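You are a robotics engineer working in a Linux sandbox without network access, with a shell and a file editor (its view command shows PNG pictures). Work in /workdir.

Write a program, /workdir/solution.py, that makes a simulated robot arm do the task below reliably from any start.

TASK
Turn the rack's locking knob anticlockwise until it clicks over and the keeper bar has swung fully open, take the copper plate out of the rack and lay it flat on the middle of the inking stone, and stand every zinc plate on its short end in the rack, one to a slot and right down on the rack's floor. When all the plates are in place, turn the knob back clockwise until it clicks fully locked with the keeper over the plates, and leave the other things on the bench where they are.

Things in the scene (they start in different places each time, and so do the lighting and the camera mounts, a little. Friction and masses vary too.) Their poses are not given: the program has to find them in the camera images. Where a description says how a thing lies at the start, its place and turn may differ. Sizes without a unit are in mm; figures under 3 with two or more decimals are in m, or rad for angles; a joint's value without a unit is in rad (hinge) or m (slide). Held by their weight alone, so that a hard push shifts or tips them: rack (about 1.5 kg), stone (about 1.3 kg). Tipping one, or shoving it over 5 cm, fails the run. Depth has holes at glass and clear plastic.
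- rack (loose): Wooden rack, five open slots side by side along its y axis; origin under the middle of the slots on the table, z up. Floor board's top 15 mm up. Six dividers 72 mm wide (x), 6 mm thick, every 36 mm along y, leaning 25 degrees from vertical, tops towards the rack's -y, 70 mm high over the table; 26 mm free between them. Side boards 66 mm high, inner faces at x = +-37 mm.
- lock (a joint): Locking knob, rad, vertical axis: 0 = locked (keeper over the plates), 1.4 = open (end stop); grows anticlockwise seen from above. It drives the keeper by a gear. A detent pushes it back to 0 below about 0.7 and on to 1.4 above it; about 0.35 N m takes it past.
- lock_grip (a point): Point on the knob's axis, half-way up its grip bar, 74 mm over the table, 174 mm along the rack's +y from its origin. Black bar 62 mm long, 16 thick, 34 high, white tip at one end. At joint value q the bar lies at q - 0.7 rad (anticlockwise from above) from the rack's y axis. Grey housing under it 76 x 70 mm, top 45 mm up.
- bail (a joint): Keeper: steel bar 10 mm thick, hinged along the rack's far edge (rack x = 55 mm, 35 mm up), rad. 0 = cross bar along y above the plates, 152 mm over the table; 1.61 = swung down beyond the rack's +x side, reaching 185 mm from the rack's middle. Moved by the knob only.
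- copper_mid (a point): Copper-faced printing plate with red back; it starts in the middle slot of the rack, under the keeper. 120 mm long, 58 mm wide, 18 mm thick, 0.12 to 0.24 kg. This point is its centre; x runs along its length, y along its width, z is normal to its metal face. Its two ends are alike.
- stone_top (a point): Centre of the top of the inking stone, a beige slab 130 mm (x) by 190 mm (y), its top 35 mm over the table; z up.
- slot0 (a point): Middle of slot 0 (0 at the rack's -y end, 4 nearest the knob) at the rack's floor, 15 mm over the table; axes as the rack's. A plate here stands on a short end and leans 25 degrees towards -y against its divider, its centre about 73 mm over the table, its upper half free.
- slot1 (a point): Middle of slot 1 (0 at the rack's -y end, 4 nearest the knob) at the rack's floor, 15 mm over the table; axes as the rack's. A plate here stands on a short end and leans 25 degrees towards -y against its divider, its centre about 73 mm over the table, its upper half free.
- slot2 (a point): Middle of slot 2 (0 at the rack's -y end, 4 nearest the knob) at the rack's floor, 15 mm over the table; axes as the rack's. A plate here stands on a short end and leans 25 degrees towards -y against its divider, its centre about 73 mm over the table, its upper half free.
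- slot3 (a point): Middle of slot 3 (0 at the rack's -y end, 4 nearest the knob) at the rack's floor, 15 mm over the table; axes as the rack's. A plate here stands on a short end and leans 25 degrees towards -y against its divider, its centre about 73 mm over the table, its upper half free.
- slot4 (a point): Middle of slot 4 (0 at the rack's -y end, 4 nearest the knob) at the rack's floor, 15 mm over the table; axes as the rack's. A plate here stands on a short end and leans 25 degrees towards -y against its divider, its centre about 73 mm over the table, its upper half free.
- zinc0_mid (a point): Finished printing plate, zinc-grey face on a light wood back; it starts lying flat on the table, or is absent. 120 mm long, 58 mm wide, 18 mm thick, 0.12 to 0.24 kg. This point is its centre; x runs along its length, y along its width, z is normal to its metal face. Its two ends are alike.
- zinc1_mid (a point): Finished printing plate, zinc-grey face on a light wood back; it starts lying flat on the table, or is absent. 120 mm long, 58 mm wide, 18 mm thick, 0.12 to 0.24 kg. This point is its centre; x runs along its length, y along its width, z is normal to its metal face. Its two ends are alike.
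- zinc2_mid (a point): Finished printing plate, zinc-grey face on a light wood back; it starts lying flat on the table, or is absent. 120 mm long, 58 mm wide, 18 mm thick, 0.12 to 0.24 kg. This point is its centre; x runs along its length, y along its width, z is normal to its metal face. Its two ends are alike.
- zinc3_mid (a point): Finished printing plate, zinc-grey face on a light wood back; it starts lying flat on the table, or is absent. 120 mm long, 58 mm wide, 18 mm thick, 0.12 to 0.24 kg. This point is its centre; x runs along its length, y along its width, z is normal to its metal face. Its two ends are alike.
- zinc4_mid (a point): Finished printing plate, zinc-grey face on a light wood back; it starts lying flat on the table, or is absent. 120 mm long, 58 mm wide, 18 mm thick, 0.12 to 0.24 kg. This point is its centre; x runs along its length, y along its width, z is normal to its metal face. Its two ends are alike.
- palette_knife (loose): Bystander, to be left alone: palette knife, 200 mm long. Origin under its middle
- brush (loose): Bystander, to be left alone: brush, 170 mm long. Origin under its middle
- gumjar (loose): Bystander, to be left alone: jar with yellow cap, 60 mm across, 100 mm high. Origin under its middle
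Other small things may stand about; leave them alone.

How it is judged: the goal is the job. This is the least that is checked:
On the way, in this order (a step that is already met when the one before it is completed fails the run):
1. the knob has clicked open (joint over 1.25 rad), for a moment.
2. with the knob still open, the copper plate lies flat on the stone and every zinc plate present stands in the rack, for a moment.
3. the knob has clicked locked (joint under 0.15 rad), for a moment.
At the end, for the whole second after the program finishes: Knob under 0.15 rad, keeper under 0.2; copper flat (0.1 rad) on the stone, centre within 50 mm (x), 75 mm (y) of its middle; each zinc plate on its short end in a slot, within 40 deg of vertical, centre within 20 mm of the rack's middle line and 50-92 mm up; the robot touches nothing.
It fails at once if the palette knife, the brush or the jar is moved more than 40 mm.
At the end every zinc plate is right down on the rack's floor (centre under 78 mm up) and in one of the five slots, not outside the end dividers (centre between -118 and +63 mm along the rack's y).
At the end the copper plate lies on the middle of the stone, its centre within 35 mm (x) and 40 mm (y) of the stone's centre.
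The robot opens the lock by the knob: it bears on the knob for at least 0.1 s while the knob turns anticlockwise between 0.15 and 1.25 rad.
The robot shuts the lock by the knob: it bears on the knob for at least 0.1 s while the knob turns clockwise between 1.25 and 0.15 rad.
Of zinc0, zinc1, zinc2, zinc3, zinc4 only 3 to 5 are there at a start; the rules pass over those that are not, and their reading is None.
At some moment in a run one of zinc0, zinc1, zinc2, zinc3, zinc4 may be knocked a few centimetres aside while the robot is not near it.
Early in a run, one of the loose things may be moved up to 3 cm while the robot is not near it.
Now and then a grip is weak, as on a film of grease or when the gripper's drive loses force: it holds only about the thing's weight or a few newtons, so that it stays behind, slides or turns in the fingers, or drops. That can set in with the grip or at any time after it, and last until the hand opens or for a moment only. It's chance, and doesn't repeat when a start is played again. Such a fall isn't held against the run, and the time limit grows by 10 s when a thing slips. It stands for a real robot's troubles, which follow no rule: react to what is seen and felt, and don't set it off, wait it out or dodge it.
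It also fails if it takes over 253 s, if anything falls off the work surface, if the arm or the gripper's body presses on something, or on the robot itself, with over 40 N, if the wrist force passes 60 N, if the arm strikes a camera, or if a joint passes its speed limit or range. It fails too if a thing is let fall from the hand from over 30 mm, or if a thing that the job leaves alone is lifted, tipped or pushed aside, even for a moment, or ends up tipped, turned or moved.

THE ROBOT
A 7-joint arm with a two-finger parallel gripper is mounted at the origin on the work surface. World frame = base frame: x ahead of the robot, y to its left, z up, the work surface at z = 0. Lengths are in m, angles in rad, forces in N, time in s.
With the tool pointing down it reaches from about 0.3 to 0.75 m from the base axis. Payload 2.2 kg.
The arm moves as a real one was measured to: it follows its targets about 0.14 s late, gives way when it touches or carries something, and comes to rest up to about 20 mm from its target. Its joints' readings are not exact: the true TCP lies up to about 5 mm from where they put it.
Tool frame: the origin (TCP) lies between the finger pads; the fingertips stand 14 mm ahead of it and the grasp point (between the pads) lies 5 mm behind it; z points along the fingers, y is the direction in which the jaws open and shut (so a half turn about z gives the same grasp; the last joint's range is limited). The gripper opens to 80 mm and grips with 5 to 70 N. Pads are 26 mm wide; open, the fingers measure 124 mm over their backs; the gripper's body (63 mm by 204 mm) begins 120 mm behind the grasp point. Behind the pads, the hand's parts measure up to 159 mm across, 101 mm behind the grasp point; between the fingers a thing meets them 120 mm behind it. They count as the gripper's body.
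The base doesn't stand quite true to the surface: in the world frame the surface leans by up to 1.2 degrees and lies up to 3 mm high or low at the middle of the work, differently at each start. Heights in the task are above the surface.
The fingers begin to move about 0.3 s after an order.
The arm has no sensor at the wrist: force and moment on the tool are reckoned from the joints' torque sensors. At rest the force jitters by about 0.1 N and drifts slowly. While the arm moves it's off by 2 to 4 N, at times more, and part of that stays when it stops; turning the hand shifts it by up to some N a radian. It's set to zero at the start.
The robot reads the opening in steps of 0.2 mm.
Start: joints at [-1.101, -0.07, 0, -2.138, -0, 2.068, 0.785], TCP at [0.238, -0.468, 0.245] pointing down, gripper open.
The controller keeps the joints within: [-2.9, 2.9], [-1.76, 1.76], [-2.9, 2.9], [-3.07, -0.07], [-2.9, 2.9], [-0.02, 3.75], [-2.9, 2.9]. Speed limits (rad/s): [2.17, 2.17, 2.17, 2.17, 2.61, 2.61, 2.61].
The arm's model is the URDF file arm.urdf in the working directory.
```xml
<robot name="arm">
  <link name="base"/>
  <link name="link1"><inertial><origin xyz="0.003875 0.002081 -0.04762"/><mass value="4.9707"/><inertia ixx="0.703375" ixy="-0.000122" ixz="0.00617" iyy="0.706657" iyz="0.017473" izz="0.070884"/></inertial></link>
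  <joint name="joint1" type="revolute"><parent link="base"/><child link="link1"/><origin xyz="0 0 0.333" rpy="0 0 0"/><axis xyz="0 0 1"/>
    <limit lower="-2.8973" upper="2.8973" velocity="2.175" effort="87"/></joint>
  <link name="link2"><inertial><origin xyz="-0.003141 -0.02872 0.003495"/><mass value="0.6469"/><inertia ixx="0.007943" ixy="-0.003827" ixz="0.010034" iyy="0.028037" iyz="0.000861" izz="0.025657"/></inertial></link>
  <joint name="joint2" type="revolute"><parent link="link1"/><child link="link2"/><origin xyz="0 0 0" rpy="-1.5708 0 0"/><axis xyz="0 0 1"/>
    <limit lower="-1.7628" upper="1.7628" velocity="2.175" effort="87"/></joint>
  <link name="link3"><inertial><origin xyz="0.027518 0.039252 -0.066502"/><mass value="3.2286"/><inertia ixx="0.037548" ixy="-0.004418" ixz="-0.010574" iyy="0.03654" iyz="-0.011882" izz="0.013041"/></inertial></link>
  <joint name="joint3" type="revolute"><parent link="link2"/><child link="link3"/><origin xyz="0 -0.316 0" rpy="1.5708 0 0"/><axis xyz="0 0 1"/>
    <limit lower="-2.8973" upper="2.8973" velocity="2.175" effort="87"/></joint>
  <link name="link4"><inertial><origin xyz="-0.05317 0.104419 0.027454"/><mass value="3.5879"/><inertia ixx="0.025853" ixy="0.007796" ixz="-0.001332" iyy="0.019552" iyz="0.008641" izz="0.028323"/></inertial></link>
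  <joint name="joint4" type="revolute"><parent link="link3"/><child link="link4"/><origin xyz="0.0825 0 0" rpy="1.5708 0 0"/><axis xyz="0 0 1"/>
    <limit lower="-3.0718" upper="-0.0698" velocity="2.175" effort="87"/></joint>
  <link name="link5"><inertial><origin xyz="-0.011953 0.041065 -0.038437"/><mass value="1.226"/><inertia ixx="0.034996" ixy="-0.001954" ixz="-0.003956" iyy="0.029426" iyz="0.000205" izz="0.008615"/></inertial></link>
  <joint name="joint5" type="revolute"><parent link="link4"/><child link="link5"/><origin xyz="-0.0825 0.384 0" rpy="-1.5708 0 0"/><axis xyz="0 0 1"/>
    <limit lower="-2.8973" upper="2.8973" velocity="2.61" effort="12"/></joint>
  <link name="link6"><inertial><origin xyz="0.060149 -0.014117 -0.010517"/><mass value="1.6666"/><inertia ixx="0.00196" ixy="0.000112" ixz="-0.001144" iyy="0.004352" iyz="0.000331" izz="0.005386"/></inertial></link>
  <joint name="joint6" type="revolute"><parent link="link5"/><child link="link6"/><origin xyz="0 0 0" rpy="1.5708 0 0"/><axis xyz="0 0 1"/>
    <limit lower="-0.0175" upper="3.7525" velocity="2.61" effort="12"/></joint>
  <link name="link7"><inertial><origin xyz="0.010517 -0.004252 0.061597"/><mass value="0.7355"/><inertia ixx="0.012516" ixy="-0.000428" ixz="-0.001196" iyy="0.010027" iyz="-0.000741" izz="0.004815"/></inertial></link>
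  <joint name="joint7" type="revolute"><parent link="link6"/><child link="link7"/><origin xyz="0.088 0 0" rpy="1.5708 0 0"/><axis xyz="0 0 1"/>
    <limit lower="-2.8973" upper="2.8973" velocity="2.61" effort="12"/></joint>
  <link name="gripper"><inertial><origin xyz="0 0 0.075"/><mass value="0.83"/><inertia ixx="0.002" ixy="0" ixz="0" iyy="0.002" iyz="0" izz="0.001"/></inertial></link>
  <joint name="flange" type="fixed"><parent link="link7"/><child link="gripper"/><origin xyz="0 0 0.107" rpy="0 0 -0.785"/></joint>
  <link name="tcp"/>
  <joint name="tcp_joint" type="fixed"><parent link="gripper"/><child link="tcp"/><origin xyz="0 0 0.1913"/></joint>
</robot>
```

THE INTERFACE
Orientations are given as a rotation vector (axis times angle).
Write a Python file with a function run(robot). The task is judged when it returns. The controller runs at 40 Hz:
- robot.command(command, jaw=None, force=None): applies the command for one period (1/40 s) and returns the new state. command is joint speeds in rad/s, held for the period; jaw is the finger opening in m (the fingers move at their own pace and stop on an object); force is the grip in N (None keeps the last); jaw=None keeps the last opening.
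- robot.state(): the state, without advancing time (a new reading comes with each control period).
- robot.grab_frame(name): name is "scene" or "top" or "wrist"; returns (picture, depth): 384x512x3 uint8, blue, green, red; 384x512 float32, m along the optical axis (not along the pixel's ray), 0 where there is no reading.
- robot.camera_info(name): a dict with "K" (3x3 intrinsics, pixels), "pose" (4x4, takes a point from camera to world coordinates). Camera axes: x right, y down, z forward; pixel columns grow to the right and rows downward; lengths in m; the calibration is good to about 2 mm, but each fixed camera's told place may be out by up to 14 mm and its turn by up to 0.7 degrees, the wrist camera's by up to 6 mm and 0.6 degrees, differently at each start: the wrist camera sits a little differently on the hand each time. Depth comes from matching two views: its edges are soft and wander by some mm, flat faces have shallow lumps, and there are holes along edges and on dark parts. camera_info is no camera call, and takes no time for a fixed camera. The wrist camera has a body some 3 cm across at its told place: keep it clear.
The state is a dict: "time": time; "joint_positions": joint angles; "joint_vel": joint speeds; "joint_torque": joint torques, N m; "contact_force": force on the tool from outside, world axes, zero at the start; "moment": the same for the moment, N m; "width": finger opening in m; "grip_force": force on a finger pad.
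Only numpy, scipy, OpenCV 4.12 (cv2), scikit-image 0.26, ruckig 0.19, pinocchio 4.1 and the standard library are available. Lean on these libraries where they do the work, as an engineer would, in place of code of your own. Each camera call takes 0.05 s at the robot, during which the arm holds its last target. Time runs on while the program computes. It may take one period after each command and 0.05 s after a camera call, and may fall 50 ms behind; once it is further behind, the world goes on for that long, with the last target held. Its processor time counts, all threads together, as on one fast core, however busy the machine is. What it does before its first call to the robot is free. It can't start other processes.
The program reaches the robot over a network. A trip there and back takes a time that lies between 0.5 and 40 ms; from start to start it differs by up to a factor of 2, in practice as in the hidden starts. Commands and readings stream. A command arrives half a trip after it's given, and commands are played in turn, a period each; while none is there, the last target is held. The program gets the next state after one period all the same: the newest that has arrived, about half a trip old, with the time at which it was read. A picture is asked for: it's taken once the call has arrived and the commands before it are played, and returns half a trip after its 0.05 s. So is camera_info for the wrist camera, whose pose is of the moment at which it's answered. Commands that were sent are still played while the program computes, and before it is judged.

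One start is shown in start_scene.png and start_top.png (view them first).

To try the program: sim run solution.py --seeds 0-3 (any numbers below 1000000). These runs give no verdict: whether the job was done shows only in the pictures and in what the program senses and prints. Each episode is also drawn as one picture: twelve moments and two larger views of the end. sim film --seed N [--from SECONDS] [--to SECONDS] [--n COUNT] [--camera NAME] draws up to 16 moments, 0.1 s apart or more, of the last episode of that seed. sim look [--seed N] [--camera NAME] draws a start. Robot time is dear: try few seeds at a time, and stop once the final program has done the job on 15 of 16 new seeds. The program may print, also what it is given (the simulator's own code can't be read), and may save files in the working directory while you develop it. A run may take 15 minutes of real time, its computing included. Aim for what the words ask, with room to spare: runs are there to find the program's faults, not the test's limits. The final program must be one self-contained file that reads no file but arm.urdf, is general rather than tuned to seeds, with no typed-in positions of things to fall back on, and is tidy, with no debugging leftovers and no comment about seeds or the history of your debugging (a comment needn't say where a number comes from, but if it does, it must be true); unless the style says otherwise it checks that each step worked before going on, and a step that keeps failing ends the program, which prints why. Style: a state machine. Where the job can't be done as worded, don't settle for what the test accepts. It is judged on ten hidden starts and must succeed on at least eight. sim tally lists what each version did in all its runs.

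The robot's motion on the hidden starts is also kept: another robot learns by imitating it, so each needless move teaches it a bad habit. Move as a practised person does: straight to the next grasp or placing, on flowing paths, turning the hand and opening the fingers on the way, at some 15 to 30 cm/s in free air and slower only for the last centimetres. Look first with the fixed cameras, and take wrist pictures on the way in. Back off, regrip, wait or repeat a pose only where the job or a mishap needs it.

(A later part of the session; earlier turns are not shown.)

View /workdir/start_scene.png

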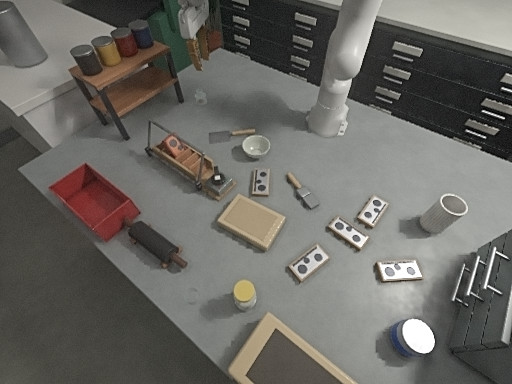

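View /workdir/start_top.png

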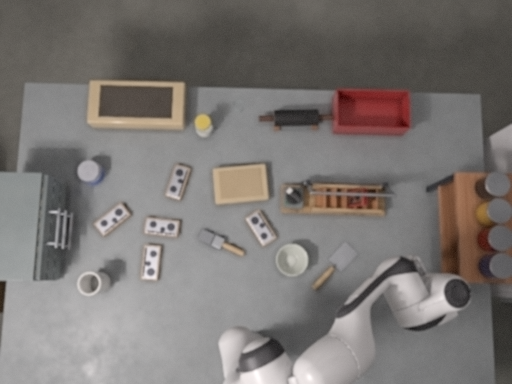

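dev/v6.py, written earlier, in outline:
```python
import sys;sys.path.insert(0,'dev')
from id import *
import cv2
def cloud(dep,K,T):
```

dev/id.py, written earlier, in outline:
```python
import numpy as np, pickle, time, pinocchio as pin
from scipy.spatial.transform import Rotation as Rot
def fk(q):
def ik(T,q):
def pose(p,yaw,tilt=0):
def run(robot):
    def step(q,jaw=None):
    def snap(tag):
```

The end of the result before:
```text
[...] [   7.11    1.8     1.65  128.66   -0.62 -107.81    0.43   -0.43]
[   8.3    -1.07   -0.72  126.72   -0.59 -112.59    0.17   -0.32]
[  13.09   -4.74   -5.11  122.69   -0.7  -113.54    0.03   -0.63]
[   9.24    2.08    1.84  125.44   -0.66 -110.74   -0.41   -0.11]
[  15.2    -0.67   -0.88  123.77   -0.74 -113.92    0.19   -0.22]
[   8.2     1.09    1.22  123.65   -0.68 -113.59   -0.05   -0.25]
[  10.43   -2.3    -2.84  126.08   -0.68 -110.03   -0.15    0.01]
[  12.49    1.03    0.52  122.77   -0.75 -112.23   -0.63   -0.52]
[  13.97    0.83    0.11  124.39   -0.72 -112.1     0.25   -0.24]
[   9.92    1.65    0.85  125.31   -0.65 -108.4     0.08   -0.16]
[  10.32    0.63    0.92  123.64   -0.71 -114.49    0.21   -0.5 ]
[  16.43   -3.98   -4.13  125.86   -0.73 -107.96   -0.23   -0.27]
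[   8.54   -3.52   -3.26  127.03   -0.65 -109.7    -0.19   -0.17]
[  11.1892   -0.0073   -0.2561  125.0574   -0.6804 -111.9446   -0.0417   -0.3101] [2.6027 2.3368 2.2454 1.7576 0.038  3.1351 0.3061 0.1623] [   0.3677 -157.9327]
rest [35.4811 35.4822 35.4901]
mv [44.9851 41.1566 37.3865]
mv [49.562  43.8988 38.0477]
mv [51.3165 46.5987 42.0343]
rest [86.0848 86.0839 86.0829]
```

```bash
cd /workdir; cat > dev/v8.py <<'E'
import sys;sys.path.insert(0,'dev')
from v6 import *
import glob
crops=[];rows=[]
for f in sorted(glob.glob('data/cap_*.pkl')):
    d=pickle.load(open(f,'rb'));im,dep=d['wrist'][0];i=d['wrist_info'];M=np.linalg.inv(fk(d['state2']['joint_positions']))@i['pose'];K=i['K']
    P=cloud(dep,i['K'],M)[(dep>0)&(dep<.2)]*1000
    x,y,z=P.T
    s=(np.abs(y)>52)&(np.abs(y)<62)&(z<-60)&(z>-100);x0=np.percentile(x[s],60)
    s=(np.abs(np.abs(y)-40)<10)&(z<-20)&(z>-90)&(x<x0-5)&(x>x0-18);y0=(np.median(y[s&(y<0)])+np.median(y[s&(y>0)]))/2
    f_=(np.abs(x-x0)<1.5)&(y>0)
    ws=[]
    for zz in range(-60,-19,2):
        b=f_&(np.abs(z-zz)<1);ws.append(np.percentile(y[b],95)-y0-40.2)
    # colour silhouette on the side plane
    Mi=np.linalg.inv(M);zz,yy=np.mgrid[-100:30:.25,30:95:.25];Q=np.stack([np.full_like(zz,x0),yy+y0,zz],-1)/1000@Mi[:3,:3].T+Mi[:3,3];uv=(Q@K.T);uv=(uv[...,:2]/uv[...,2:]).astype(np.float32)
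    R=cv2.remap(im,uv[...,0],uv[...,1],cv2.INTER_LINEAR);D=cv2.remap(dep,uv[...,0],uv[...,1],cv2.INTER_NEAREST)
    Rf=R.astype(float);sat=(Rf[...,2]-Rf[...,0])/(Rf[...,2]+Rf[...,0]+1);mk=sat>.25
    e=np.array([yy[0][mk[r]].max() if mk[r].any() else np.nan for r in range(len(mk))])-40.2
    crops.append(R);b=(zz[:,0]>-55)&(zz[:,0]<-5)
    g=f_&(y-y0>66)&(y-y0<74)
    rows.append([x0,y0,np.mean(ws),np.nanmean(e[b]),np.percentile(z[g],.5),zz[:,0][~np.isnan(e)].max()]);print(np.round(rows[-1],2))
r=np.array(rows);print(r.mean(0),r.std(0));print(np.corrcoef(r.T))
cv2.imwrite('pics/p.png',np.vstack([np.hstack(crops[:6]),np.hstack(crops[6:12])]))
E
python dev/v8.py
```

View /workdir/pics/p.png

```text
[   7.53    0.99   24.31   20.72 -108.98    7.75]
[  12.21    0.68   23.35   18.49 -111.97    4.25]
[   9.57   -3.57   23.39   19.07 -110.59    5.25]
[   8.63    2.6    23.5    19.31 -110.99    5.  ]
[  16.44    1.82   24.63   20.21 -107.91    8.5 ]
[  13.77    0.74   24.81   18.54 -117.78    5.75]
[  10.48   -1.89   23.69   19.08 -111.28    5.25]
[  11.72    2.26   22.68   18.04 -114.12    2.  ]
[  11.63   -1.38   23.89   19.11 -111.12    4.  ]
[  11.6     2.65   23.51   18.7  -111.72    3.25]
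[   8.56   -3.25   24.79   21.12 -106.43   11.25]
[  12.01    3.46   22.06   16.86 -113.31    2.  ]
[  13.52   -0.01   23.14   18.86 -113.14    3.25]
[   7.11    1.73   25.21   20.88 -107.82    8.5 ]
[   8.3    -0.9    23.86   17.61 -112.57    2.25]
[  13.09   -4.93   22.07   16.34 -113.54   -1.  ]
[   9.24    1.96   23.54   18.24 -110.68   -2.25]
[  15.2    -0.78   22.8    17.85 -113.98    1.75]
[   8.2     1.15   23.26   19.39 -113.62    3.75]
[  10.43   -2.57   23.61   19.84 -110.03    7.5 ]
[  12.49    0.78   22.42   17.03 -112.21    0.  ]
[  13.97    0.47   23.04   19.01 -112.06    5.  ]
[   9.92    1.25   23.39   20.27 -108.51    9.25]
[  10.32    0.77   22.82   18.35 -114.47    1.25]
[  16.43   -4.05   24.29   20.95 -108.49    9.5 ]
[   8.54   -3.39   24.86   21.15 -109.64   10.  ]
[  11.1892   -0.1317   23.5733   19.0399 -111.4221    4.7308] [2.6027 2.2857 0.8385 1.311  2.4957 3.4668]
[[ 1.     -0.0805 -0.2426 -0.265  -0.2662 -0.1275]
 [-0.0805  1.     -0.1471 -0.18   -0.2083 -0.2524]
 [-0.2426 -0.1471  1.      0.8058  0.5264  0.7524]
 [-0.265  -0.18    0.8058  1.      0.7393  0.9046]
 [-0.2662 -0.2083  0.5264  0.7393  1.      0.669 ]
 [-0.1275 -0.2524  0.7524  0.9046  0.669   1.    ]]
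```

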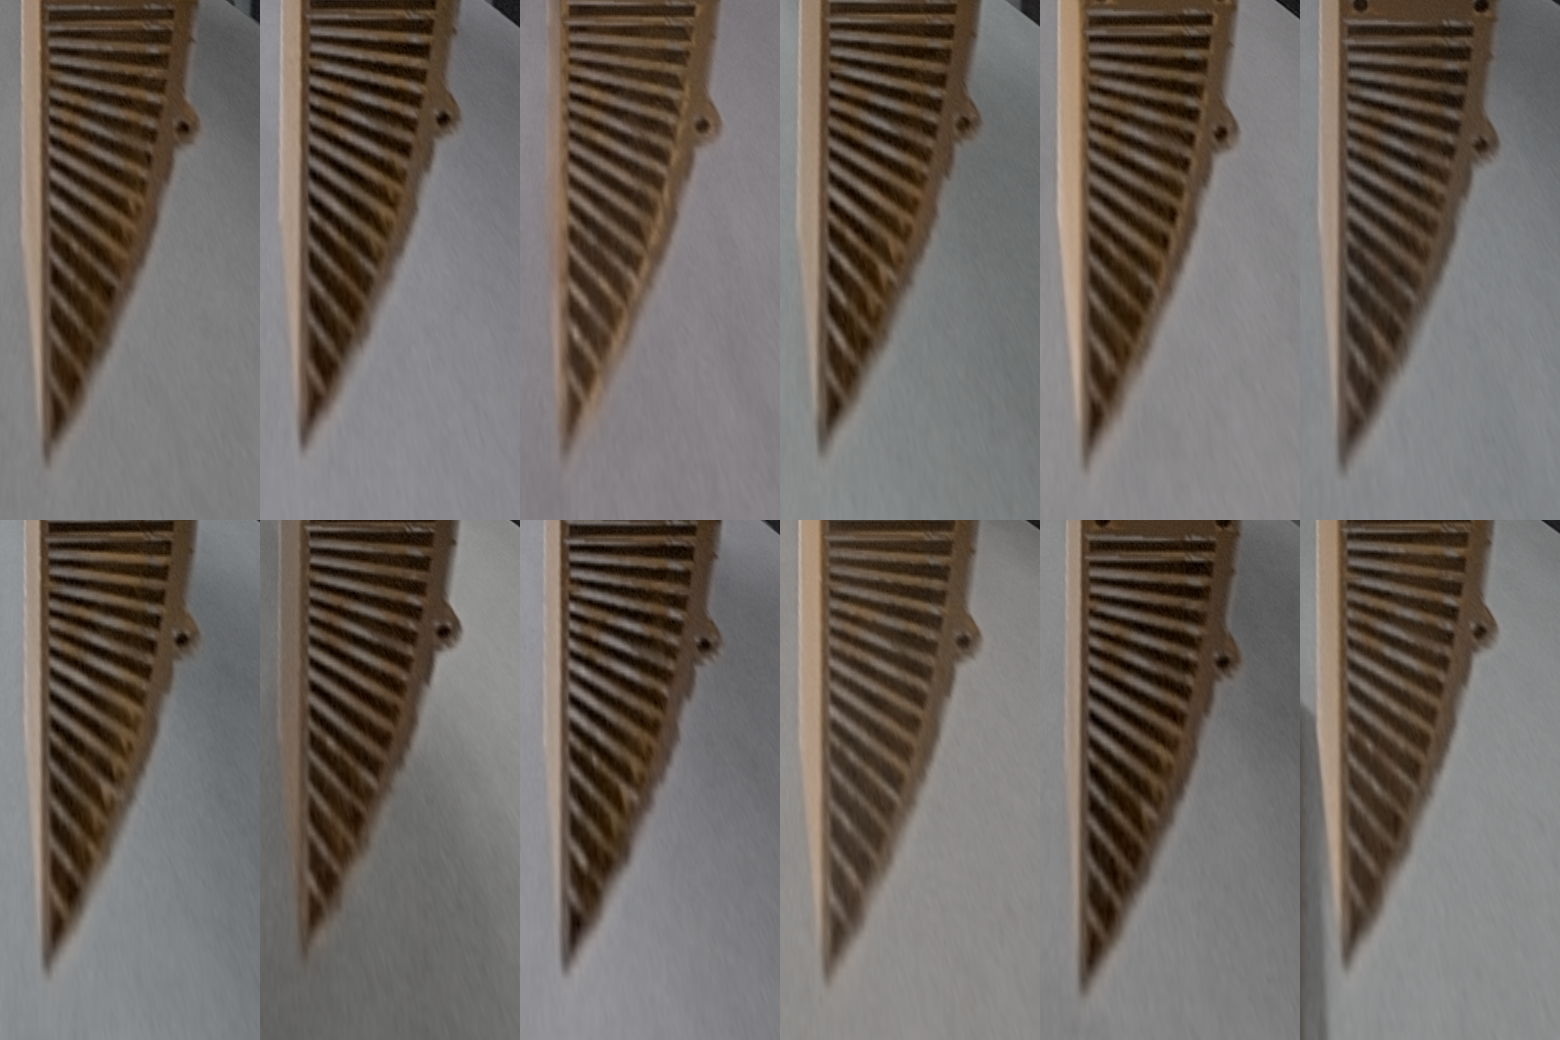

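```bash
cd /workdir; cat > dev/a_head.py <<'E'
"""Unlock the plate rack, lay the copper plate on the stone, rack the zinc plates, lock the rack.

The scene camera finds things roughly, the wrist camera refines them on the way in, and a state
machine (class Job) does the work and checks each step. Units are m, rad, N and s.
"""
from collections import deque
from dataclasses import dataclass

import cv2
import numpy as np
import pinocchio as pin
from scipy.optimize import least_squares
from scipy.spatial.transform import Rotation

cv2.setNumThreads(1)

DT = 0.025

# Things. A plate's frame has z out of its upper face and x towards the end away from the fingers.
PLATE = np.array([0.120, 0.058, 0.018])
STONE = np.array([0.130, 0.190, 0.035])
LEAN = np.radians(25)
SLOT_Y = 0.036 * np.arange(-2, 3)
RACK_FLOOR = 0.015
KNOB_Y = 0.174
KNOB_BAR = np.array([0.062, 0.016])
KNOB_TOP = 0.090
KNOB_OPEN = 1.4
KEEPER_TOP = 0.157
BENCH = np.array([[0.15, -0.70], [0.85, 0.70]])  # the part of the surface that is searched

# Hand, in the tool frame.
FINGERTIP = 0.014
PAD_HALF_WIDTH = 0.013
FINGER_SIDE = 0.012   # x of the fingers' flat sides as the depth picture shows them
EYELET_Z = -0.0685    # z of the eyelet on a finger's back


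class Failed(Exception):
    """A step that cannot be done; the message says why."""


# ------------------------------------------------------------------------------------ geometry

def frame(position=(0, 0, 0), axes='z', angles=0.0):
    pose = np.eye(4)
    pose[:3, :3] = Rotation.from_euler(axes, angles).as_matrix()
    pose[:3, 3] = position
    return pose


def shifted(pose, x=0.0, y=0.0, z=0.0):
    """The pose moved along its own axes."""
    moved = pose.copy()
    moved[:3, 3] += pose[:3, :3] @ (x, y, z)
    return moved


def raised(pose, height):
    moved = pose.copy()
    moved[2, 3] += height
    return moved


def inverse(pose):
    return np.linalg.inv(pose)


def to_world(pose, points):
    return points @ pose[:3, :3].T + pose[:3, 3]


def to_local(pose, points):
    return (points - pose[:3, 3]) @ pose[:3, :3]


def distance(a, b):
    return np.linalg.norm(a[:3, 3] - b[:3, 3])


def heading(pose):
    return np.arctan2(pose[1, 0], pose[0, 0])


def wrapped(angle, period=2 * np.pi):
    return (angle + period / 2) % period - period / 2


def end_for_end(plate):
    return plate @ np.diag([-1.0, -1.0, 1.0, 1.0])


def plane_frame(origin, normal, along):
    """The frame with z along `normal` and x as near to `along` as can be."""
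    y = np.cross(normal, along)
    y /= np.linalg.norm(y)
    pose = np.eye(4)
    pose[:3] = np.column_stack([np.cross(y, normal), y, normal, origin])
    return pose


def refit_plane(plane, points, bands):
    """Move a plane's frame onto the points that lie within ever narrower bands of it."""
    for band in bands:
        near = points[np.abs(to_local(plane, points)[:, 2]) < band]
        if len(near) < 25:
            return None
        middle = near.mean(0)
        normal = np.linalg.eigh(np.cov(near.T))[1][:, 0]
        normal *= np.sign(normal @ plane[:3, 2])
        origin = plane[:3, 3] - normal * (normal @ (plane[:3, 3] - middle))
        plane = plane_frame(origin, normal, plane[:3, 0])
    return plane


def box_distance(points, centres, halves):
    """Signed distance of each point to the nearest of some axis-aligned boxes."""
    excess = np.abs(points[:, None] - centres) - halves
    outside = np.sqrt((np.maximum(excess, 0) ** 2).sum(2))
    return (outside + np.minimum(excess.max(2), 0)).min(1)


def grid(*axes):
    return np.stack(np.meshgrid(*axes, indexing='ij'), -1).reshape(-1, len(axes))


def thinned(points, count):
    return points[::max(1, len(points) // count)]


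# ---------------------------------------------------------------------------------- perception

class View:
    """A picture with depth, and the surface points in it that are not on a depth edge."""

    def __init__(self, picture, depth, intrinsics, pose, stride=3):
        self.picture, self.depth, self.intrinsics, self.pose = picture, depth, intrinsics, pose
        self.projection = intrinsics @ inverse(pose)[:3]
        z = depth[::stride, ::stride]
        v, u = np.mgrid[:depth.shape[0]:stride, :depth.shape[1]:stride].astype(np.float32)
        (fx, _, cx), (_, fy, cy), _ = intrinsics.tolist()
        cloud = np.stack([(u - cx) / fx * z, (v - cy) / fy * z, z], -1)
        normals = np.cross(cloud[2:, 1:-1] - cloud[:-2, 1:-1], cloud[1:-1, 2:] - cloud[1:-1, :-2])
        normals /= np.linalg.norm(normals, axis=2, keepdims=True) + 1e-12
        cloud = cloud[1:-1, 1:-1]
        whole = cv2.erode(z, cv2.getStructuringElement(cv2.MORPH_CROSS, (3, 3)))[1:-1, 1:-1] > 0
        facing = -(normals * cloud).sum(2) > 0.25 * np.linalg.norm(cloud, axis=2)
        self.points = to_world(pose, cloud[whole & facing])
        self.normals = normals[whole & facing] @ pose[:3, :3].T

    def level(self, table, bands=(0.014, 0.006, 0.003)):
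        """Fit the work surface, starting from the frame `table`; sets .table and .heights."""
        flat = self.points[(self.normals @ table[:3, 2] > 0.9) & on_bench(self.points)]
        fitted = refit_plane(table, thinned(flat, 3000), bands)
        self.table = table if fitted is None else fitted
        self.heights = to_local(self.table, self.points)[:, 2]
        return self

    def pixels(self, points):
        """Row, column and depth of world points, and whether they fall inside the picture."""
        image = points @ self.projection[:, :3].T + self.projection[:, 3]
        z = image[..., 2]
        u, v = (np.rint(image[..., k] / np.maximum(z, 1e-3)).astype(int) for k in (0, 1))
        inside = (u >= 0) & (u < self.depth.shape[1]) & (v >= 0) & (v < self.depth.shape[0])
        return v * inside, u * inside, z, inside

    def behind(self, points):
        """How far the surface seen lies behind each point; -1 where there is no reading."""
        v, u, z, inside = self.pixels(points)
        seen = self.depth[v, u]
        return np.where(inside & (seen > 0), seen - z, -1.0)

    def rectified(self, image, plane, shape, cell, interpolation=cv2.INTER_NEAREST):
        """The image as it falls on a raster centred on `plane`, and the depth of the cells."""
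        rows, columns = shape
        raster = np.array([[cell, 0, -cell * (columns - 1) / 2], [0, cell, -cell * (rows - 1) / 2],
                           [0, 0, 0], [0, 0, 1]])
        warp = self.projection @ plane @ raster
        v, u = np.ogrid[:rows, :columns]
        return (cv2.warpPerspective(image, warp, (columns, rows),
                                    flags=interpolation | cv2.WARP_INVERSE_MAP),
                warp[2, 0] * u + warp[2, 1] * v + warp[2, 2])

    def evidence(self, plane, shape, cell, tolerance):
        """Raster on a plane: 1 where a face lies in it, -1 where one sees through, 0 if hidden."""
        seen, depth = self.rectified(self.depth, plane, shape, cell)
        camera_height = to_local(plane, self.pose[:3, 3])[2]
        height = camera_height * (1 - seen / np.maximum(depth, 1e-3)) / tolerance
        known = (seen > 0) & (depth > 0) & (height < 1.2)
        return (np.clip(2 + 1.5 * height, -1, 1) * known).astype(np.float32)

    def redness(self, plate):
        """Red over green on a plate's upper face: copper and its back are far redder than zinc."""
        spots = to_world(plate, grid(np.linspace(-0.055, 0.055, 15), np.linspace(-0.025, 0.025, 7),
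                                     [PLATE[2] / 2]))
        v, u, _, _ = self.pixels(spots[np.abs(self.behind(spots)) < 0.01])
        _, green, red = self.picture[v, u].sum(0) + 1.0
        return red / green


def on_bench(points):
    return ((points[:, :2] > BENCH[0]) & (points[:, :2] < BENCH[1])).all(1)


def wrist_mount(picture, depth, intrinsics, told, opening):
    """The wrist camera's pose on the hand, put right by where it sees the open fingers."""
    view = View(picture, depth, intrinsics, told, stride=1)
    v, u = np.nonzero((depth > 0) & (depth < 0.2))
    rays = np.column_stack([u, v, np.ones(len(u))]) @ inverse(intrinsics).T
    x, y, z = to_world(told, rays * depth[v, u, None]).T
    outward = np.abs(y) - opening / 2
    side = np.percentile(x[(outward > 0.012) & (outward < 0.022) & (z < -0.06) & (z > -0.1)], 60)
    pads = (np.abs(outward) < 0.01) & (np.abs(z + 0.055) < 0.035) & (np.abs(side - 0.0115 - x) < 0.0065)
    middle = (np.median(y[pads & (y < 0)]) + np.median(y[pads & (y > 0)])) / 2
    cell, rows, columns = 0.00025, 33, 97
    patch = plane_frame((side, middle + opening / 2 + 0.036, EYELET_Z), (1, 0, 0), (0, 0, 1))
    red = view.rectified(picture[..., 2].astype(np.float32), patch, (rows, columns), cell,
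                         cv2.INTER_LINEAR)[0]
    spot = cv2.GaussianBlur(red, (0, 0), 3) - cv2.GaussianBlur(red, (0, 0), 8)
    along = (spot[10:-10].min(0).argmin() - (columns - 1) / 2) * cell
    mount = told.copy()
    mount[:3, 3] -= np.clip([side - FINGER_SIDE, middle, along], -0.007, 0.007)
    return mount


@dataclass
class Match:
    pose: np.ndarray
    cover: float    # share of the rectangle that is seen to be filled
    gaps: float     # share of it that is seen to be empty
    spill: float    # share of a rim around it that is filled too

    @property
    def quality(self):
        return self.cover - 2 * self.gaps - self.spill


def best_rectangle(view, plane, size, reach, turns, cell, tolerance):
    """The rectangle of a given size in `plane` that best fits the view, among `turns` about z."""
    inner = np.rint(np.asarray(size[:2]) / cell / 2).astype(int)
    outer = inner + max(2, round(0.008 / cell))
    steps = int(np.ceil(reach / cell))
    side = 2 * (int(np.hypot(*outer)) + int(1.42 * steps) + 2) + 1
    raster = view.evidence(plane, (side, side), cell, tolerance)
    centre = outer + steps
    best = None
    for turn in turns:
        warp = cv2.getRotationMatrix2D((side // 2, side // 2), np.degrees(turn), 1)
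        warp[:, 2] += centre - side // 2
        turned = cv2.warpAffine(raster, warp, tuple(2 * centre + 1))
        filled = np.maximum(turned, 0)
        net, core, whole = (cv2.boxFilter(image, -1, tuple(2 * half + 1), normalize=False)
                            [outer[1]:-outer[1], outer[0]:-outer[0]]
                            for image, half in ((turned, inner), (filled, inner), (filled, outer)))
        score = cv2.GaussianBlur(net - (whole - core), (0, 0), 1.5, borderType=cv2.BORDER_REPLICATE)
        at = np.unravel_index(score.argmax(), score.shape)
        if best is None or score[at] > best[0]:
            best = score[at], turn, at, net[at], core[at], whole[at]
    _, turn, (row, column), net, core, whole = best
    area = np.prod(2 * inner + 1)
    pose = shifted(plane @ frame(angles=turn), (column - steps) * cell, (row - steps) * cell)
    return Match(pose, core / area, (core - net) / area, (whole - core) / (np.prod(2 * outer + 1) - area))


def match_rectangle(view, plane, size, reach, turn, tolerance=0.004):
    """Coarse, then fine search for a rectangular face near the origin of `plane`."""
    cell = min(0.003, size[1] / 8)
    turns = np.linspace(-turn, turn, 2 * int(np.ceil(turn / 0.1)) + 1)
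    rough = best_rectangle(view, plane, size, reach, turns, cell, tolerance)
    return best_rectangle(view, rough.pose, size, 0.005, np.linspace(-0.075, 0.075, 11),
                          cell / 2.5, tolerance)


def fit_plate(view, guess, reach=0.02, turn=0.2):
    """The plate whose upper face lies about where that of `guess` does, or None."""
    face = shifted(guess, z=PLATE[2] / 2)
    local = to_local(face, view.points)
    near = ((np.abs(local[:, :2]) < PLATE[:2] / 2 + reach / 2 - 0.008).all(1)
            & (view.normals @ face[:3, 2] > 0.85) & (view.heights > 0.008))
    face = refit_plane(face, view.points[near], (0.012, 0.006, 0.003, 0.002))
    if face is None:
        return None
    match = match_rectangle(view, face, PLATE, reach, turn)
    if match.cover < 0.3 or match.gaps > 0.12 or match.spill > 0.4:
        return None
    match.pose = shifted(match.pose, z=-PLATE[2] / 2)
    return match


def plates_around(view, centre, radius):
    """Every plate, however it lies, whose face can be seen near a point; the best seen first."""
    near = (np.linalg.norm(view.points - centre, axis=1) < radius) & (view.heights > 0.008)
    points, normals = thinned(view.points[near], 1200), thinned(view.normals[near], 1200)
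    offsets = points[None] - points[::8, None]
    coplanar = ((np.abs(np.einsum('ijk,ik->ij', offsets, normals[::8])) < 0.004)
                & (normals[::8] @ normals.T > 0.95) & (np.linalg.norm(offsets, axis=2) < 0.05))
    found = []
    for _ in range(8):
        if not coplanar.size or coplanar.sum(1).max() < 12:
            break
        patch = coplanar[coplanar.sum(1).argmax()].copy()
        normal = normals[patch].mean(0)
        normal /= np.linalg.norm(normal)
        face = plane_frame(points[patch].mean(0), normal, np.eye(3)[np.abs(normal).argmin()])
        rough = match_rectangle(view, face, PLATE, 0.05, np.pi / 2)
        match = fit_plate(view, shifted(rough.pose, z=-PLATE[2] / 2), 0.01, 0.1)
        if match and all(distance(match.pose, other.pose) > 0.015 for other in found):
            found.append(match)
        patch |= box_distance(to_local(rough.pose, points), np.zeros((1, 3)), (0.06, 0.03, 0)) < 0.005
        coplanar[:, patch] = False
    return sorted(found, key=lambda match: -match.quality)


def slabs_on_bench(view, size, least):
    """Slabs of a given size that lie flat on the bench, the best fit first."""
    cell = 0.005
    plane = shifted(view.table, *BENCH.mean(0), size[2])
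    columns, rows = (np.ptp(BENCH, axis=0) / cell).astype(int)
    raster = view.evidence(plane, (rows, columns), cell, 0.006)
    filled = cv2.blur(np.maximum(raster, 0), (int(0.8 * size[1] / cell) | 1,) * 2)
    found = []
    while filled.max() > 0.6:
        row, column = np.unravel_index(filled.argmax(), filled.shape)
        start = shifted(plane, (column - (columns - 1) / 2) * cell, (row - (rows - 1) / 2) * cell)
        match = match_rectangle(view, start, size, 0.045, np.pi / 2, 0.006)
        cv2.circle(filled, (int(column), int(row)), round(0.025 / cell), 0, -1)
        if match.quality > least:
            outline = grid([-0.5, 0.5], [-0.5, 0.5], [0])[[0, 1, 3, 2]] * size
            corners = to_local(plane, to_world(match.pose, outline))[:, :2] / cell
            cv2.fillConvexPoly(filled, np.rint(corners + (columns / 2, rows / 2)).astype(np.int32), 0)
            if all(distance(match.pose, other.pose) > 0.04 for other in found):
                found.append(match)
    return sorted(found, key=lambda match: -match.quality)


class RackModel:
    """The rack's fixed surfaces in its own frame, and ways to find them in a view."""

    # Floor board, side boards and knob housing, as low and high corners.
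    CORNERS = np.array([[[-48, -135, 0], [48, 213, 15]], [[37, -133, 0], [47, 107, 66]],
                        [[-47, -133, 0], [-37, 107, 66]], [[-38, 139, 0], [38, 209, 45]]]) / 1000
    CENTRES, HALVES = CORNERS.mean(1), np.ptp(CORNERS, axis=1) / 2
    # The dividers' upper faces are upright sheets in this leaning frame.
    LEANING = frame((0, 0, RACK_FLOOR), 'x', LEAN)
    SHEETS = shifted(LEANING, y=0.003, z=0.030)
    FEET = to_local(LEANING, grid([0], 0.036 * np.arange(-2.5, 3), [RACK_FLOOR]))

    def __init__(self):
        slope = to_world(self.SHEETS, self.FEET[:, None] + grid([-0.025, 0, 0.025], [0], [0.012, 0.025]))
        self.solid = np.vstack([
            slope.reshape(-1, 3),
            grid([-0.042, 0.042], np.linspace(-0.125, 0.1, 14), [0.066]),
            grid([-0.032, 0.032], np.linspace(0.146, 0.202, 5), [0.045]),
            grid([-0.006, 0.006], KNOB_Y + np.array([-0.006, 0.006]), [KNOB_TOP]),
            grid(np.linspace(-0.03, 0.03, 5), [0.105, 0.118], [RACK_FLOOR])])
        self.air = np.vstack([
            grid([-0.057, 0.057], np.linspace(-0.125, 0.1, 8), [0.064]),
            grid([-0.048, 0.048], np.linspace(0.146, 0.202, 3), [0.043]),
            grid(np.linspace(-0.03, 0.03, 4), [0.128, 0.22], [0.043])])

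    def surface_distance(self, points):
        return np.minimum(
            np.abs(box_distance(points, self.CENTRES, self.HALVES)),
            box_distance(to_local(self.SHEETS, points), self.FEET, (0.036, 0, 0.030)))

    def scores(self, view, places, yaw):
        """How well the view agrees with a rack at each of some places on the table."""
        turn = frame(angles=yaw)
        solid, air = (view.behind(to_world(view.table, places[:, None] + to_world(turn, probes)))
                      for probes in (self.solid, self.air))
        return ((np.exp(-(solid / 0.008) ** 2) - (solid > 0.018)).sum(1)
                - (np.abs(air) < 0.008).sum(1)) / len(self.solid)

    def search(self, view):
        """Look for the rack all over the bench, trying everything knob-high as its knob."""
        tops = view.points[(np.abs(view.heights - KNOB_TOP + 0.005) < 0.012) & on_bench(view.points)]
        knobs = np.unique(np.round(to_local(view.table, tops) / 0.008), axis=0) * (0.008, 0.008, 0)
        best = (-np.inf, None)
        for yaw in np.arange(-1.0, 1.01, 0.06):
            places = knobs - KNOB_Y * frame(angles=yaw)[:3, 1]
            scores = self.scores(view, places, yaw)
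            if len(scores) and scores.max() > best[0]:
                best = scores.max(), view.table @ frame(places[scores.argmax()], angles=yaw)
        return None if best[1] is None else self.fit(view, best[1], 0.012)

    def fit(self, view, guess, reach):
        """The rack's pose, searched for within `reach` of a guess, or None."""
        local = inverse(view.table) @ guess
        place, yaw = local[:3, 3] * (1, 1, 0), heading(local)
        if reach:
            steps = np.linspace(-reach, reach, 2 * round(reach / 0.006) + 1)
            shifts = grid(steps, steps, [0])
            yaws = yaw + np.linspace(-0.1, 0.1, 5)
            scores = np.array([self.scores(view, place + shifts, y) - 0.2 * abs(y - yaw) for y in yaws])
            scores -= np.linalg.norm(shifts, axis=1)
            turn, shift = np.unravel_index(scores.argmax(), scores.shape)
            place, yaw = place + shifts[shift], yaws[turn]
        rack = view.table @ frame(place, angles=yaw)
        points = to_local(rack, view.points)
        own = ((np.abs(points - (0, 0.04, 0.043)) < (0.053, 0.18, 0.031)).all(1)
               & (view.normals @ rack[:3, 1] > -0.5))
        points = thinned(points[own], 600)
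        if len(points) < 80:
            return None

        def residuals(move):
            c, s = np.cos(move[2]), np.sin(move[2])
            moved = (points - (move[0], move[1], 0)) @ np.array([[c, -s, 0], [s, c, 0], [0, 0, 1]])
            return np.r_[self.surface_distance(moved), move * (0.5, 0.5, 0.1)]

        fit = least_squares(residuals, np.zeros(3), loss='cauchy', f_scale=0.0015,
                            x_scale=(0.003, 0.003, 0.03), max_nfev=8, xtol=1e-2, ftol=1e-3)
        if np.mean(fit.fun[:-3] < 0.003) < 0.4:
            return None
        return rack @ frame((fit.x[0], fit.x[1], 0), angles=fit.x[2])


def knob_angle(view, rack):
    """The knob's joint value from the lie of its bar, or None if the bar isn't seen."""
    top = shifted(rack, y=KNOB_Y, z=KNOB_TOP) @ frame(angles=np.pi / 2)
    match = match_rectangle(view, top, KNOB_BAR, 0.006, 0.9, 0.005)
    return heading(inverse(top) @ match.pose) + KNOB_OPEN / 2 if match.cover > 0.4 else None

E
cat > dev/t1.py <<'E'
import sys,time,glob,pickle;sys.path.insert(0,'dev')
from a_head import *
import id as I
np.set_printoptions(precision=3,suppress=True,linewidth=170)
rm=RackModel();ims=[];offs=[]
def draw(im,view,pose,size,col):
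    v,u,_,_=view.pixels(to_world(pose,grid([-.5,.5],[-.5,.5],[0])[[0,1,3,2]]*size));cv2.polylines(im,[np.c_[u,v].astype(np.int32)],True,col,1)
for f in sorted(glob.glob('data/cap_*.pkl')):
    d=pickle.load(open(f,'rb'));i=d['wrist_info'];M=inverse(I.fk(d['state2']['joint_positions']))@i['pose']
    m=wrist_mount(*d['wrist'][0],i['K'],M,.0805);offs.append((m-M)[:3,3]*1000)
    t0=time.time();i=d['scene_info'];v=View(*d['scene'][0],i['K'],i['pose'],2).level(np.eye(4),(.04,.015,.006,.004));t1=time.time()
    r=rm.search(v);t2=time.time();pl=slabs_on_bench(v,PLATE,-1);t3=time.time();st=slabs_on_bench(v,STONE,0);t4=time.time()
    print(offs[-1],np.diff([t0,t1,t2,t3,t4]),r[:2,3],'%.2f %.2f'%(heading(r),rm.scores(v,(inverse(v.table)@r)[None,:3,3],heading(r))[0]),np.array([p.quality for p in pl]),np.array([p.quality for p in st]),knob_angle(v,r))
    im=v.picture.copy()
    for p in pl:draw(im,v,p.pose,PLATE,(0,255,0) if p.quality>.55 else (0,0,255))
    for p in st:draw(im,v,p.pose,STONE,(255,0,0))
    draw(im,v,shifted(r,y=.04,z=.015),(.096,.348,0),(0,255,255));ims.append(im[70:340,90:480])
print(np.mean(offs,0),np.std(offs,0),np.linalg.norm(offs,axis=1))
cv2.imwrite('pics/p.png',np.vstack([np.hstack(ims[k:k+4]) for k in range(0,24,4)]))
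E
OMP_NUM_THREADS=1 python dev/t1.py
```

View /workdir/pics/p.png

```text
Traceback (most recent call last):
  File "/workdir/dev/t1.py", line 10, in <module>
    m=wrist_mount(*d['wrist'][0],i['K'],M,.0805);offs.append((m-M)[:3,3]*1000)
  File "/workdir/dev/a_head.py", line 216, in wrist_mount
    patch = plane_frame((side, middle + opening / 2 + 0.036, EYELET_Z), (1, 0, 0), (0, 0, 1))
  File "/workdir/dev/a_head.py", line 96, in plane_frame
    y /= np.linalg.norm(y)
numpy._core._exceptions._UFuncOutputCastingError: Cannot cast ufunc 'divide' output from dtype('float64') to dtype('int64') with casting rule 'same_kind'
```

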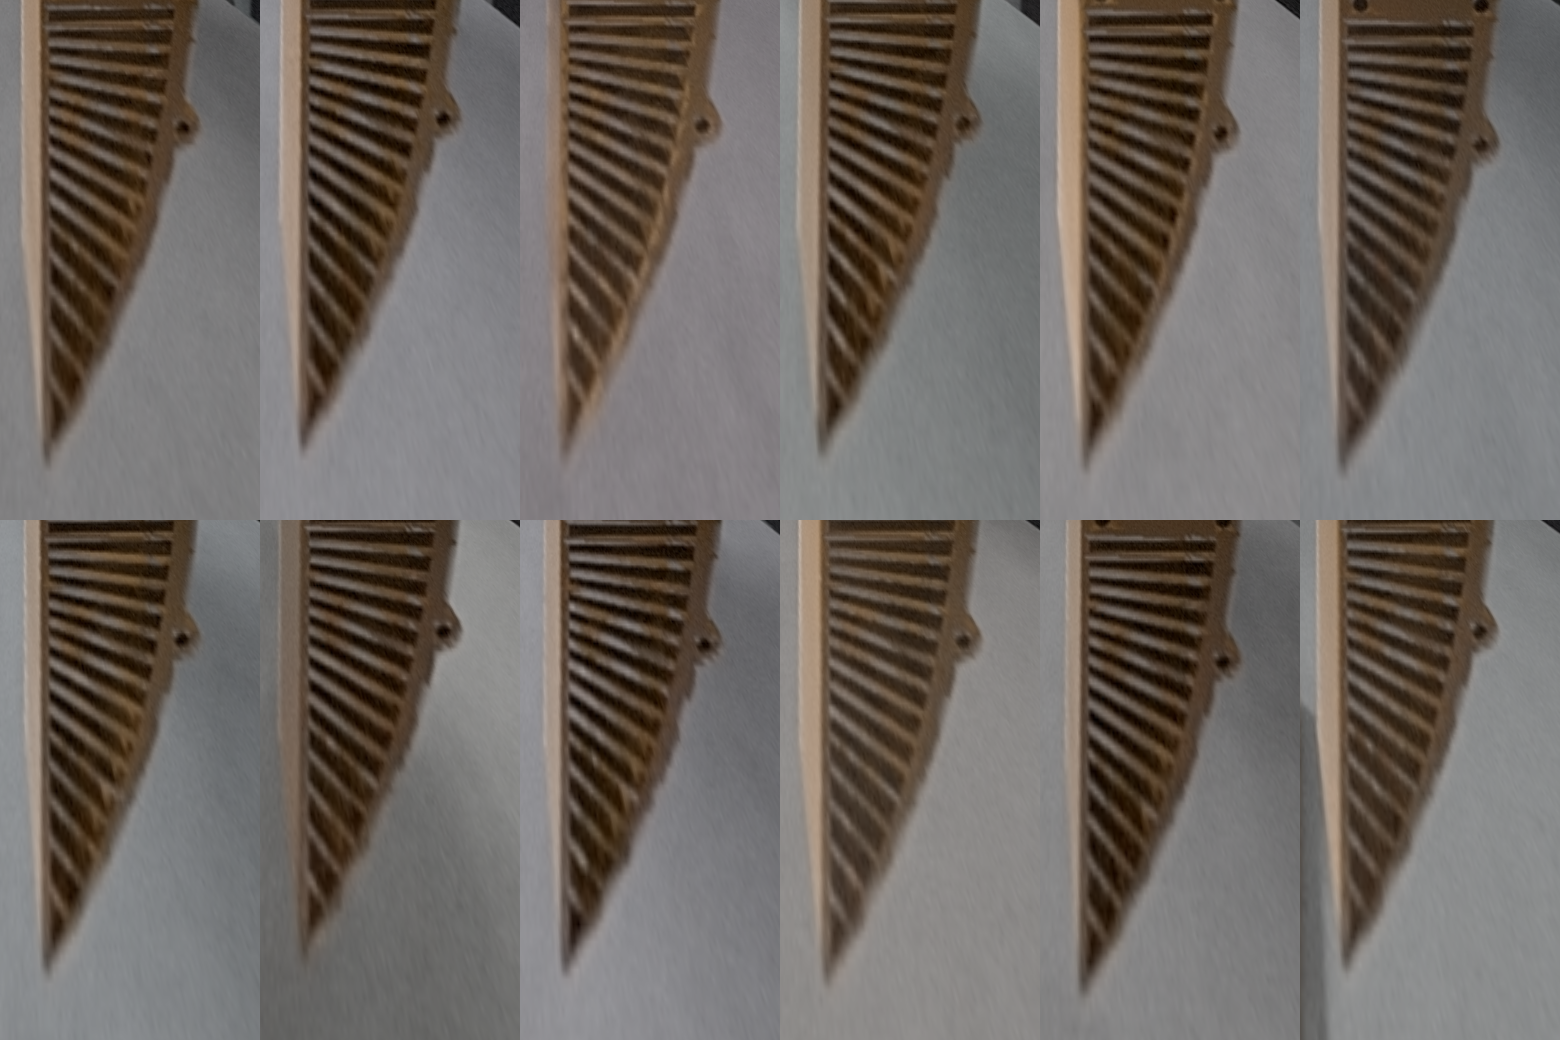

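```bash
cd /workdir; sed -i 's|    y /= np.linalg.norm(y)|    y = y / np.linalg.norm(y)|' dev/a_head.py; OMP_NUM_THREADS=1 python dev/t1.py
```

```text
[ 4.477 -0.991 -0.5  ] [0.013 0.069 0.066 0.018] [ 0.506 -0.309] -0.32 0.37 [ 0.819  0.813  0.8    0.232  0.067 -0.095 -0.21 ] [0.792] 0.07000000000000006
[-0.21  -0.679  1.75 ] [0.011 0.071 0.048 0.015] [ 0.434 -0.326] -0.11 0.40 [0.867 0.859 0.828 0.295 0.209 0.086] [0.802] None
[2.443 3.571 0.25 ] [0.01  0.078 0.09  0.033] [ 0.446 -0.328] 0.02 0.42 [ 0.846  0.804  0.799  0.325  0.171 -0.11  -0.12 ] [0.824] None
[ 3.369 -2.596  0.75 ] [0.01  0.073 0.062 0.021] [ 0.397 -0.353] 0.02 0.34 [ 0.881  0.834  0.8    0.269  0.165 -0.221] [0.792] None
[-4.433 -1.819 -1.75 ] [0.013 0.114 0.126 0.042] [ 0.48  -0.389] -0.00 0.33 [ 0.856  0.843  0.827  0.812  0.758  0.297 -0.27 ] [0.726] None
[-1.765 -0.735 -4.75 ] [0.014 0.101 0.081 0.026] [ 0.504 -0.395] -0.31 0.37 [ 0.855  0.826  0.793  0.791  0.065 -0.273] [0.758] 0.029999999999999916
[1.53  1.891 1.5  ] [0.01  0.066 0.067 0.019] [ 0.421 -0.353] -0.04 0.32 [0.844 0.805 0.803 0.796 0.78  0.146 0.093] [0.727] None
[ 0.284 -2.258  3.5  ] [0.01  0.067 0.065 0.014] [ 0.566 -0.261] 0.07 0.48 [ 0.843  0.834  0.813  0.798  0.738  0.265  0.034 -0.064] [0.762] 0.030000000000000027
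[0.371 1.384 0.25 ] [0.023 0.132 0.078 0.026] [ 0.409 -0.365] -0.27 0.31 [ 0.843  0.813  0.767  0.76   0.129 -0.258] [0.736] None
[ 0.404 -2.651  1.25 ] [0.017 0.076 0.092 0.016] [ 0.397 -0.305] -0.03 0.40 [0.888 0.862 0.845 0.796 0.347 0.173 0.068] [0.824] None
[ 3.436  3.252 -4.   ] [0.01  0.06  0.052 0.024] [ 0.572 -0.272] -0.28 0.38 [ 0.823  0.807  0.799  0.272 -0.017] [0.782] None
[-0.006 -3.46   3.75 ] [0.015 0.115 0.089 0.023] [ 0.363 -0.362] -0.19 0.38 [ 0.88   0.828  0.802  0.777  0.283  0.101 -0.122] [0.744] None
[-1.513  0.012  3.   ] [0.015 0.109 0.093 0.021] [ 0.467 -0.179] -0.27 0.46 [ 0.841  0.841  0.816  0.78   0.268  0.154 -0.065 -0.14 ] [0.762] None
[ 4.9   -1.726 -2.5  ] [0.013 0.073 0.049 0.015] [ 0.527 -0.196] -0.16 0.43 [ 0.842  0.828  0.808  0.783  0.772 -0.349] [0.787] None
[3.697 0.898 2.5  ] [0.011 0.062 0.051 0.025] [ 0.494 -0.391] -0.20 0.34 [ 0.811  0.764  0.698  0.176 -0.192] [0.741] None
[-1.093  4.926  3.75 ] [0.011 0.081 0.095 0.019] [ 0.409 -0.257] -0.27 0.36 [ 0.849  0.825  0.814  0.81   0.783  0.262  0.056 -0.056] [0.818] None
[ 2.761 -1.958  0.   ] [0.013 0.057 0.097 0.022] [ 0.498 -0.381] 0.03 0.41 [ 0.865  0.862  0.83   0.815  0.802  0.302  0.151 -0.073 -0.36 ] [0.779] None
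[-3.198  0.776  4.25 ] [0.014 0.09  0.071 0.021] [ 0.588 -0.296] -0.20 0.31 [ 0.876  0.858  0.816  0.26   0.106 -0.061] [0.798] None
[ 3.813 -1.154  4.   ] [0.015 0.094 0.082 0.023] [ 0.516 -0.251] -0.32 0.39 [ 0.864  0.849  0.802  0.734  0.268  0.03  -0.001] [0.795] None
[1.573 2.57  0.75 ] [0.013 0.106 0.074 0.024] [ 0.577 -0.199] -0.32 0.45 [ 0.857  0.842  0.799  0.267  0.163 -0.169] [0.862] -0.02499999999999991
[-0.487 -0.777  2.   ] [0.014 0.089 0.11  0.016] [ 0.404 -0.23 ] -0.35 0.37 [ 0.84   0.8    0.798  0.269  0.127  0.047 -0.146] [0.822] None
[-1.969 -0.473  1.75 ] [0.014 0.104 0.069 0.016] [ 0.566 -0.269] -0.29 0.41 [ 0.832  0.822  0.811  0.186 -0.125] [0.728] -0.05999999999999983
[ 2.085 -1.249 -2.5  ] [0.01  0.08  0.064 0.015] [ 0.377 -0.348] -0.20 0.33 [ 0.866  0.856  0.816  0.764  0.228  0.151 -0.141] [0.794] None
[ 1.681 -0.774  4.5  ] [0.014 0.073 0.065 0.021] [ 0.511 -0.415] -0.23 0.30 [ 0.869  0.855  0.852  0.831  0.819 -0.061] [0.787] None
[-4.426  4.054 -3.   ] [0.014 0.084 0.072 0.021] [ 0.48  -0.419] -0.11 0.38 [ 0.878  0.836  0.83   0.705  0.197 -0.189] [0.791] -0.025000000000000133
[ 3.465  3.39  -1.5  ] [0.011 0.086 0.086 0.024] [ 0.376 -0.36 ] -0.21 0.36 [ 0.845  0.815  0.771  0.725  0.315  0.058 -0.036] [0.794] None
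[0.815 0.132 0.731] [2.604 2.286 2.608] [4.612 1.889 4.334 4.319 5.101 5.12  2.858 4.175 1.454 2.959 6.195 5.102 3.36  5.765 4.552 6.287 3.385 5.375 5.645 3.106 2.2   2.676 3.487 4.866 6.71  5.074]
```

View /workdir/pics/p.png

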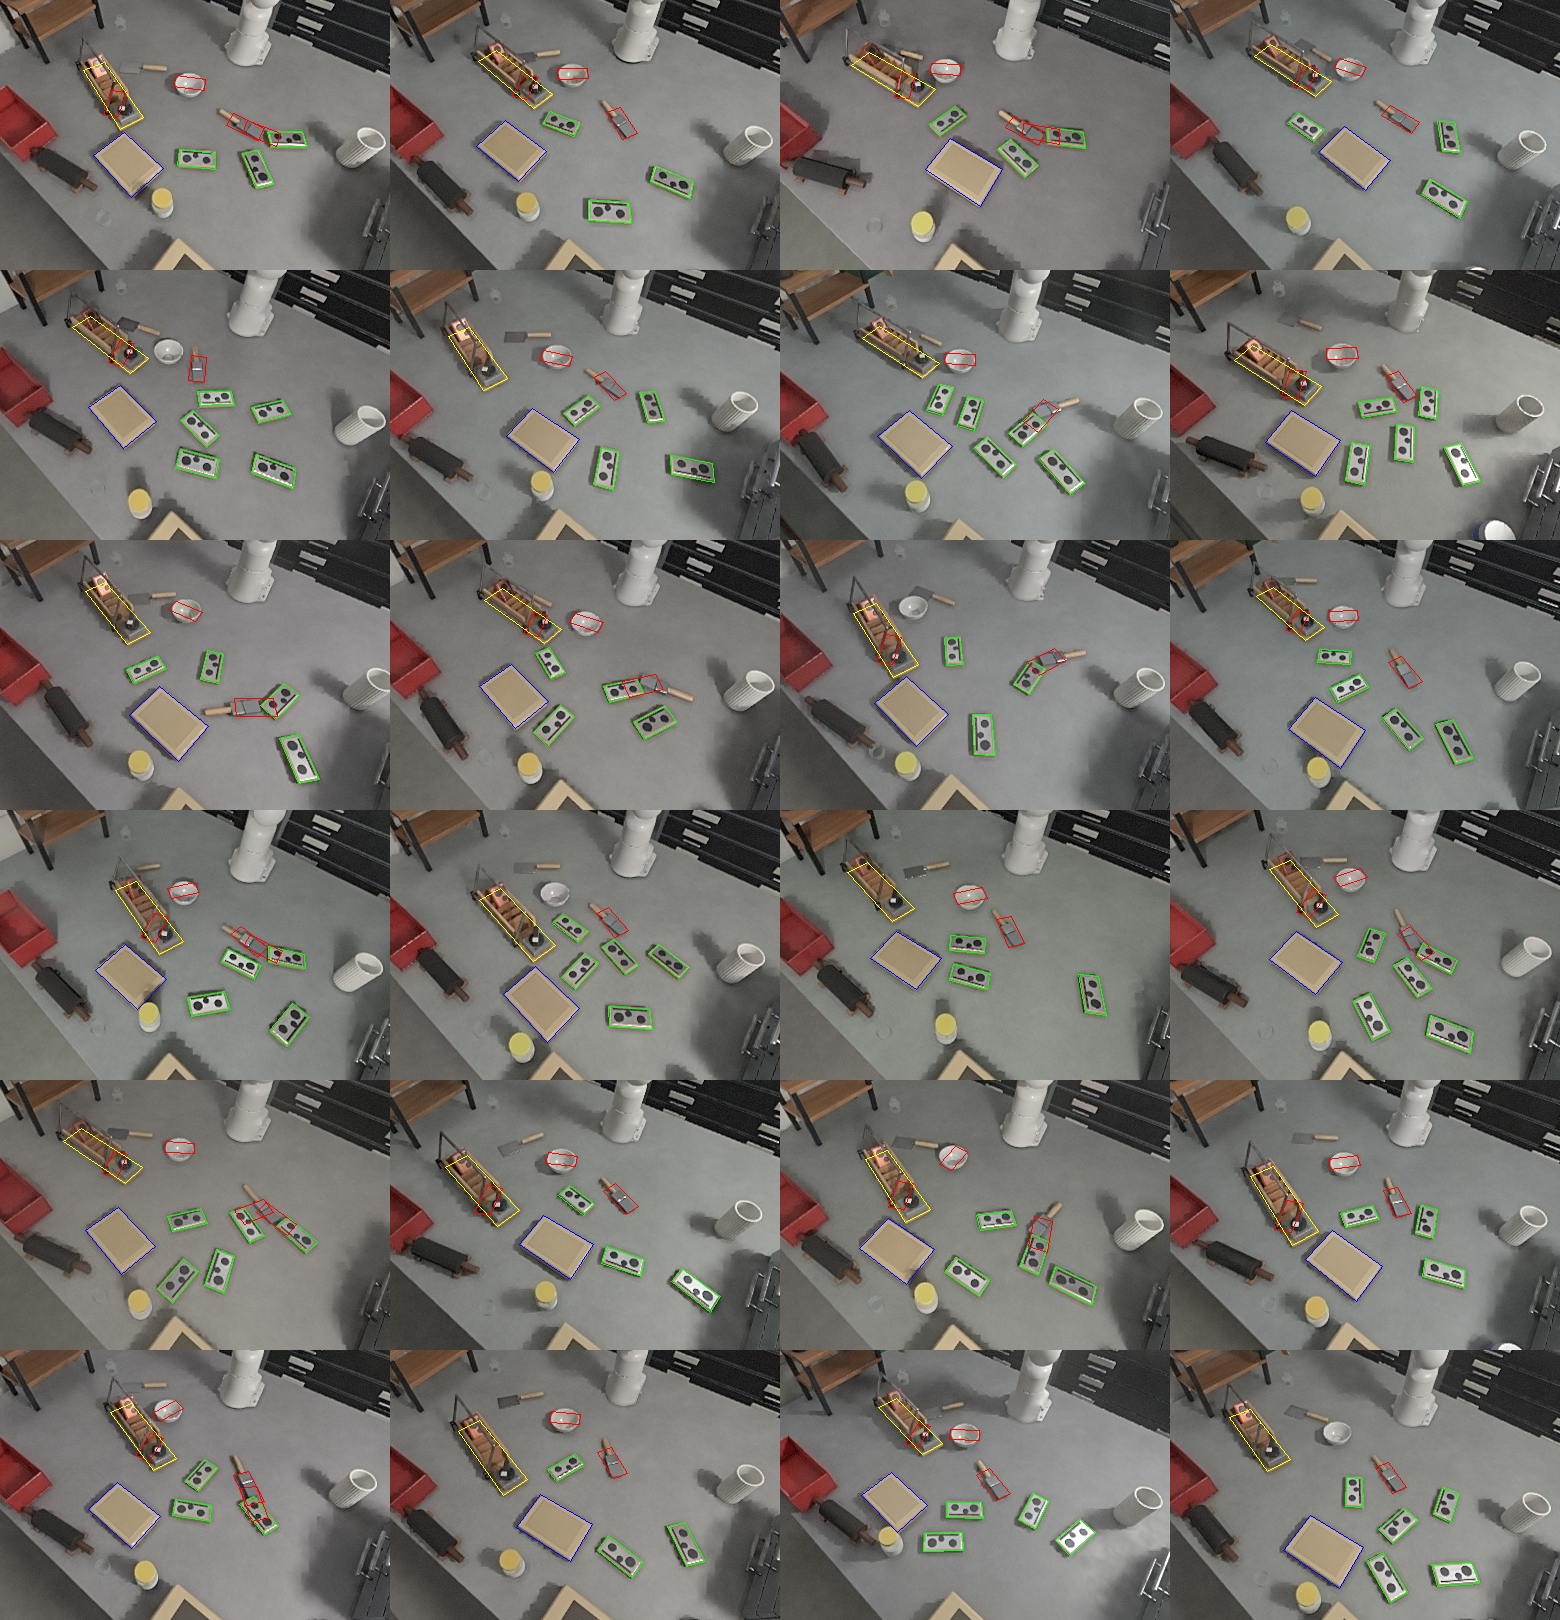

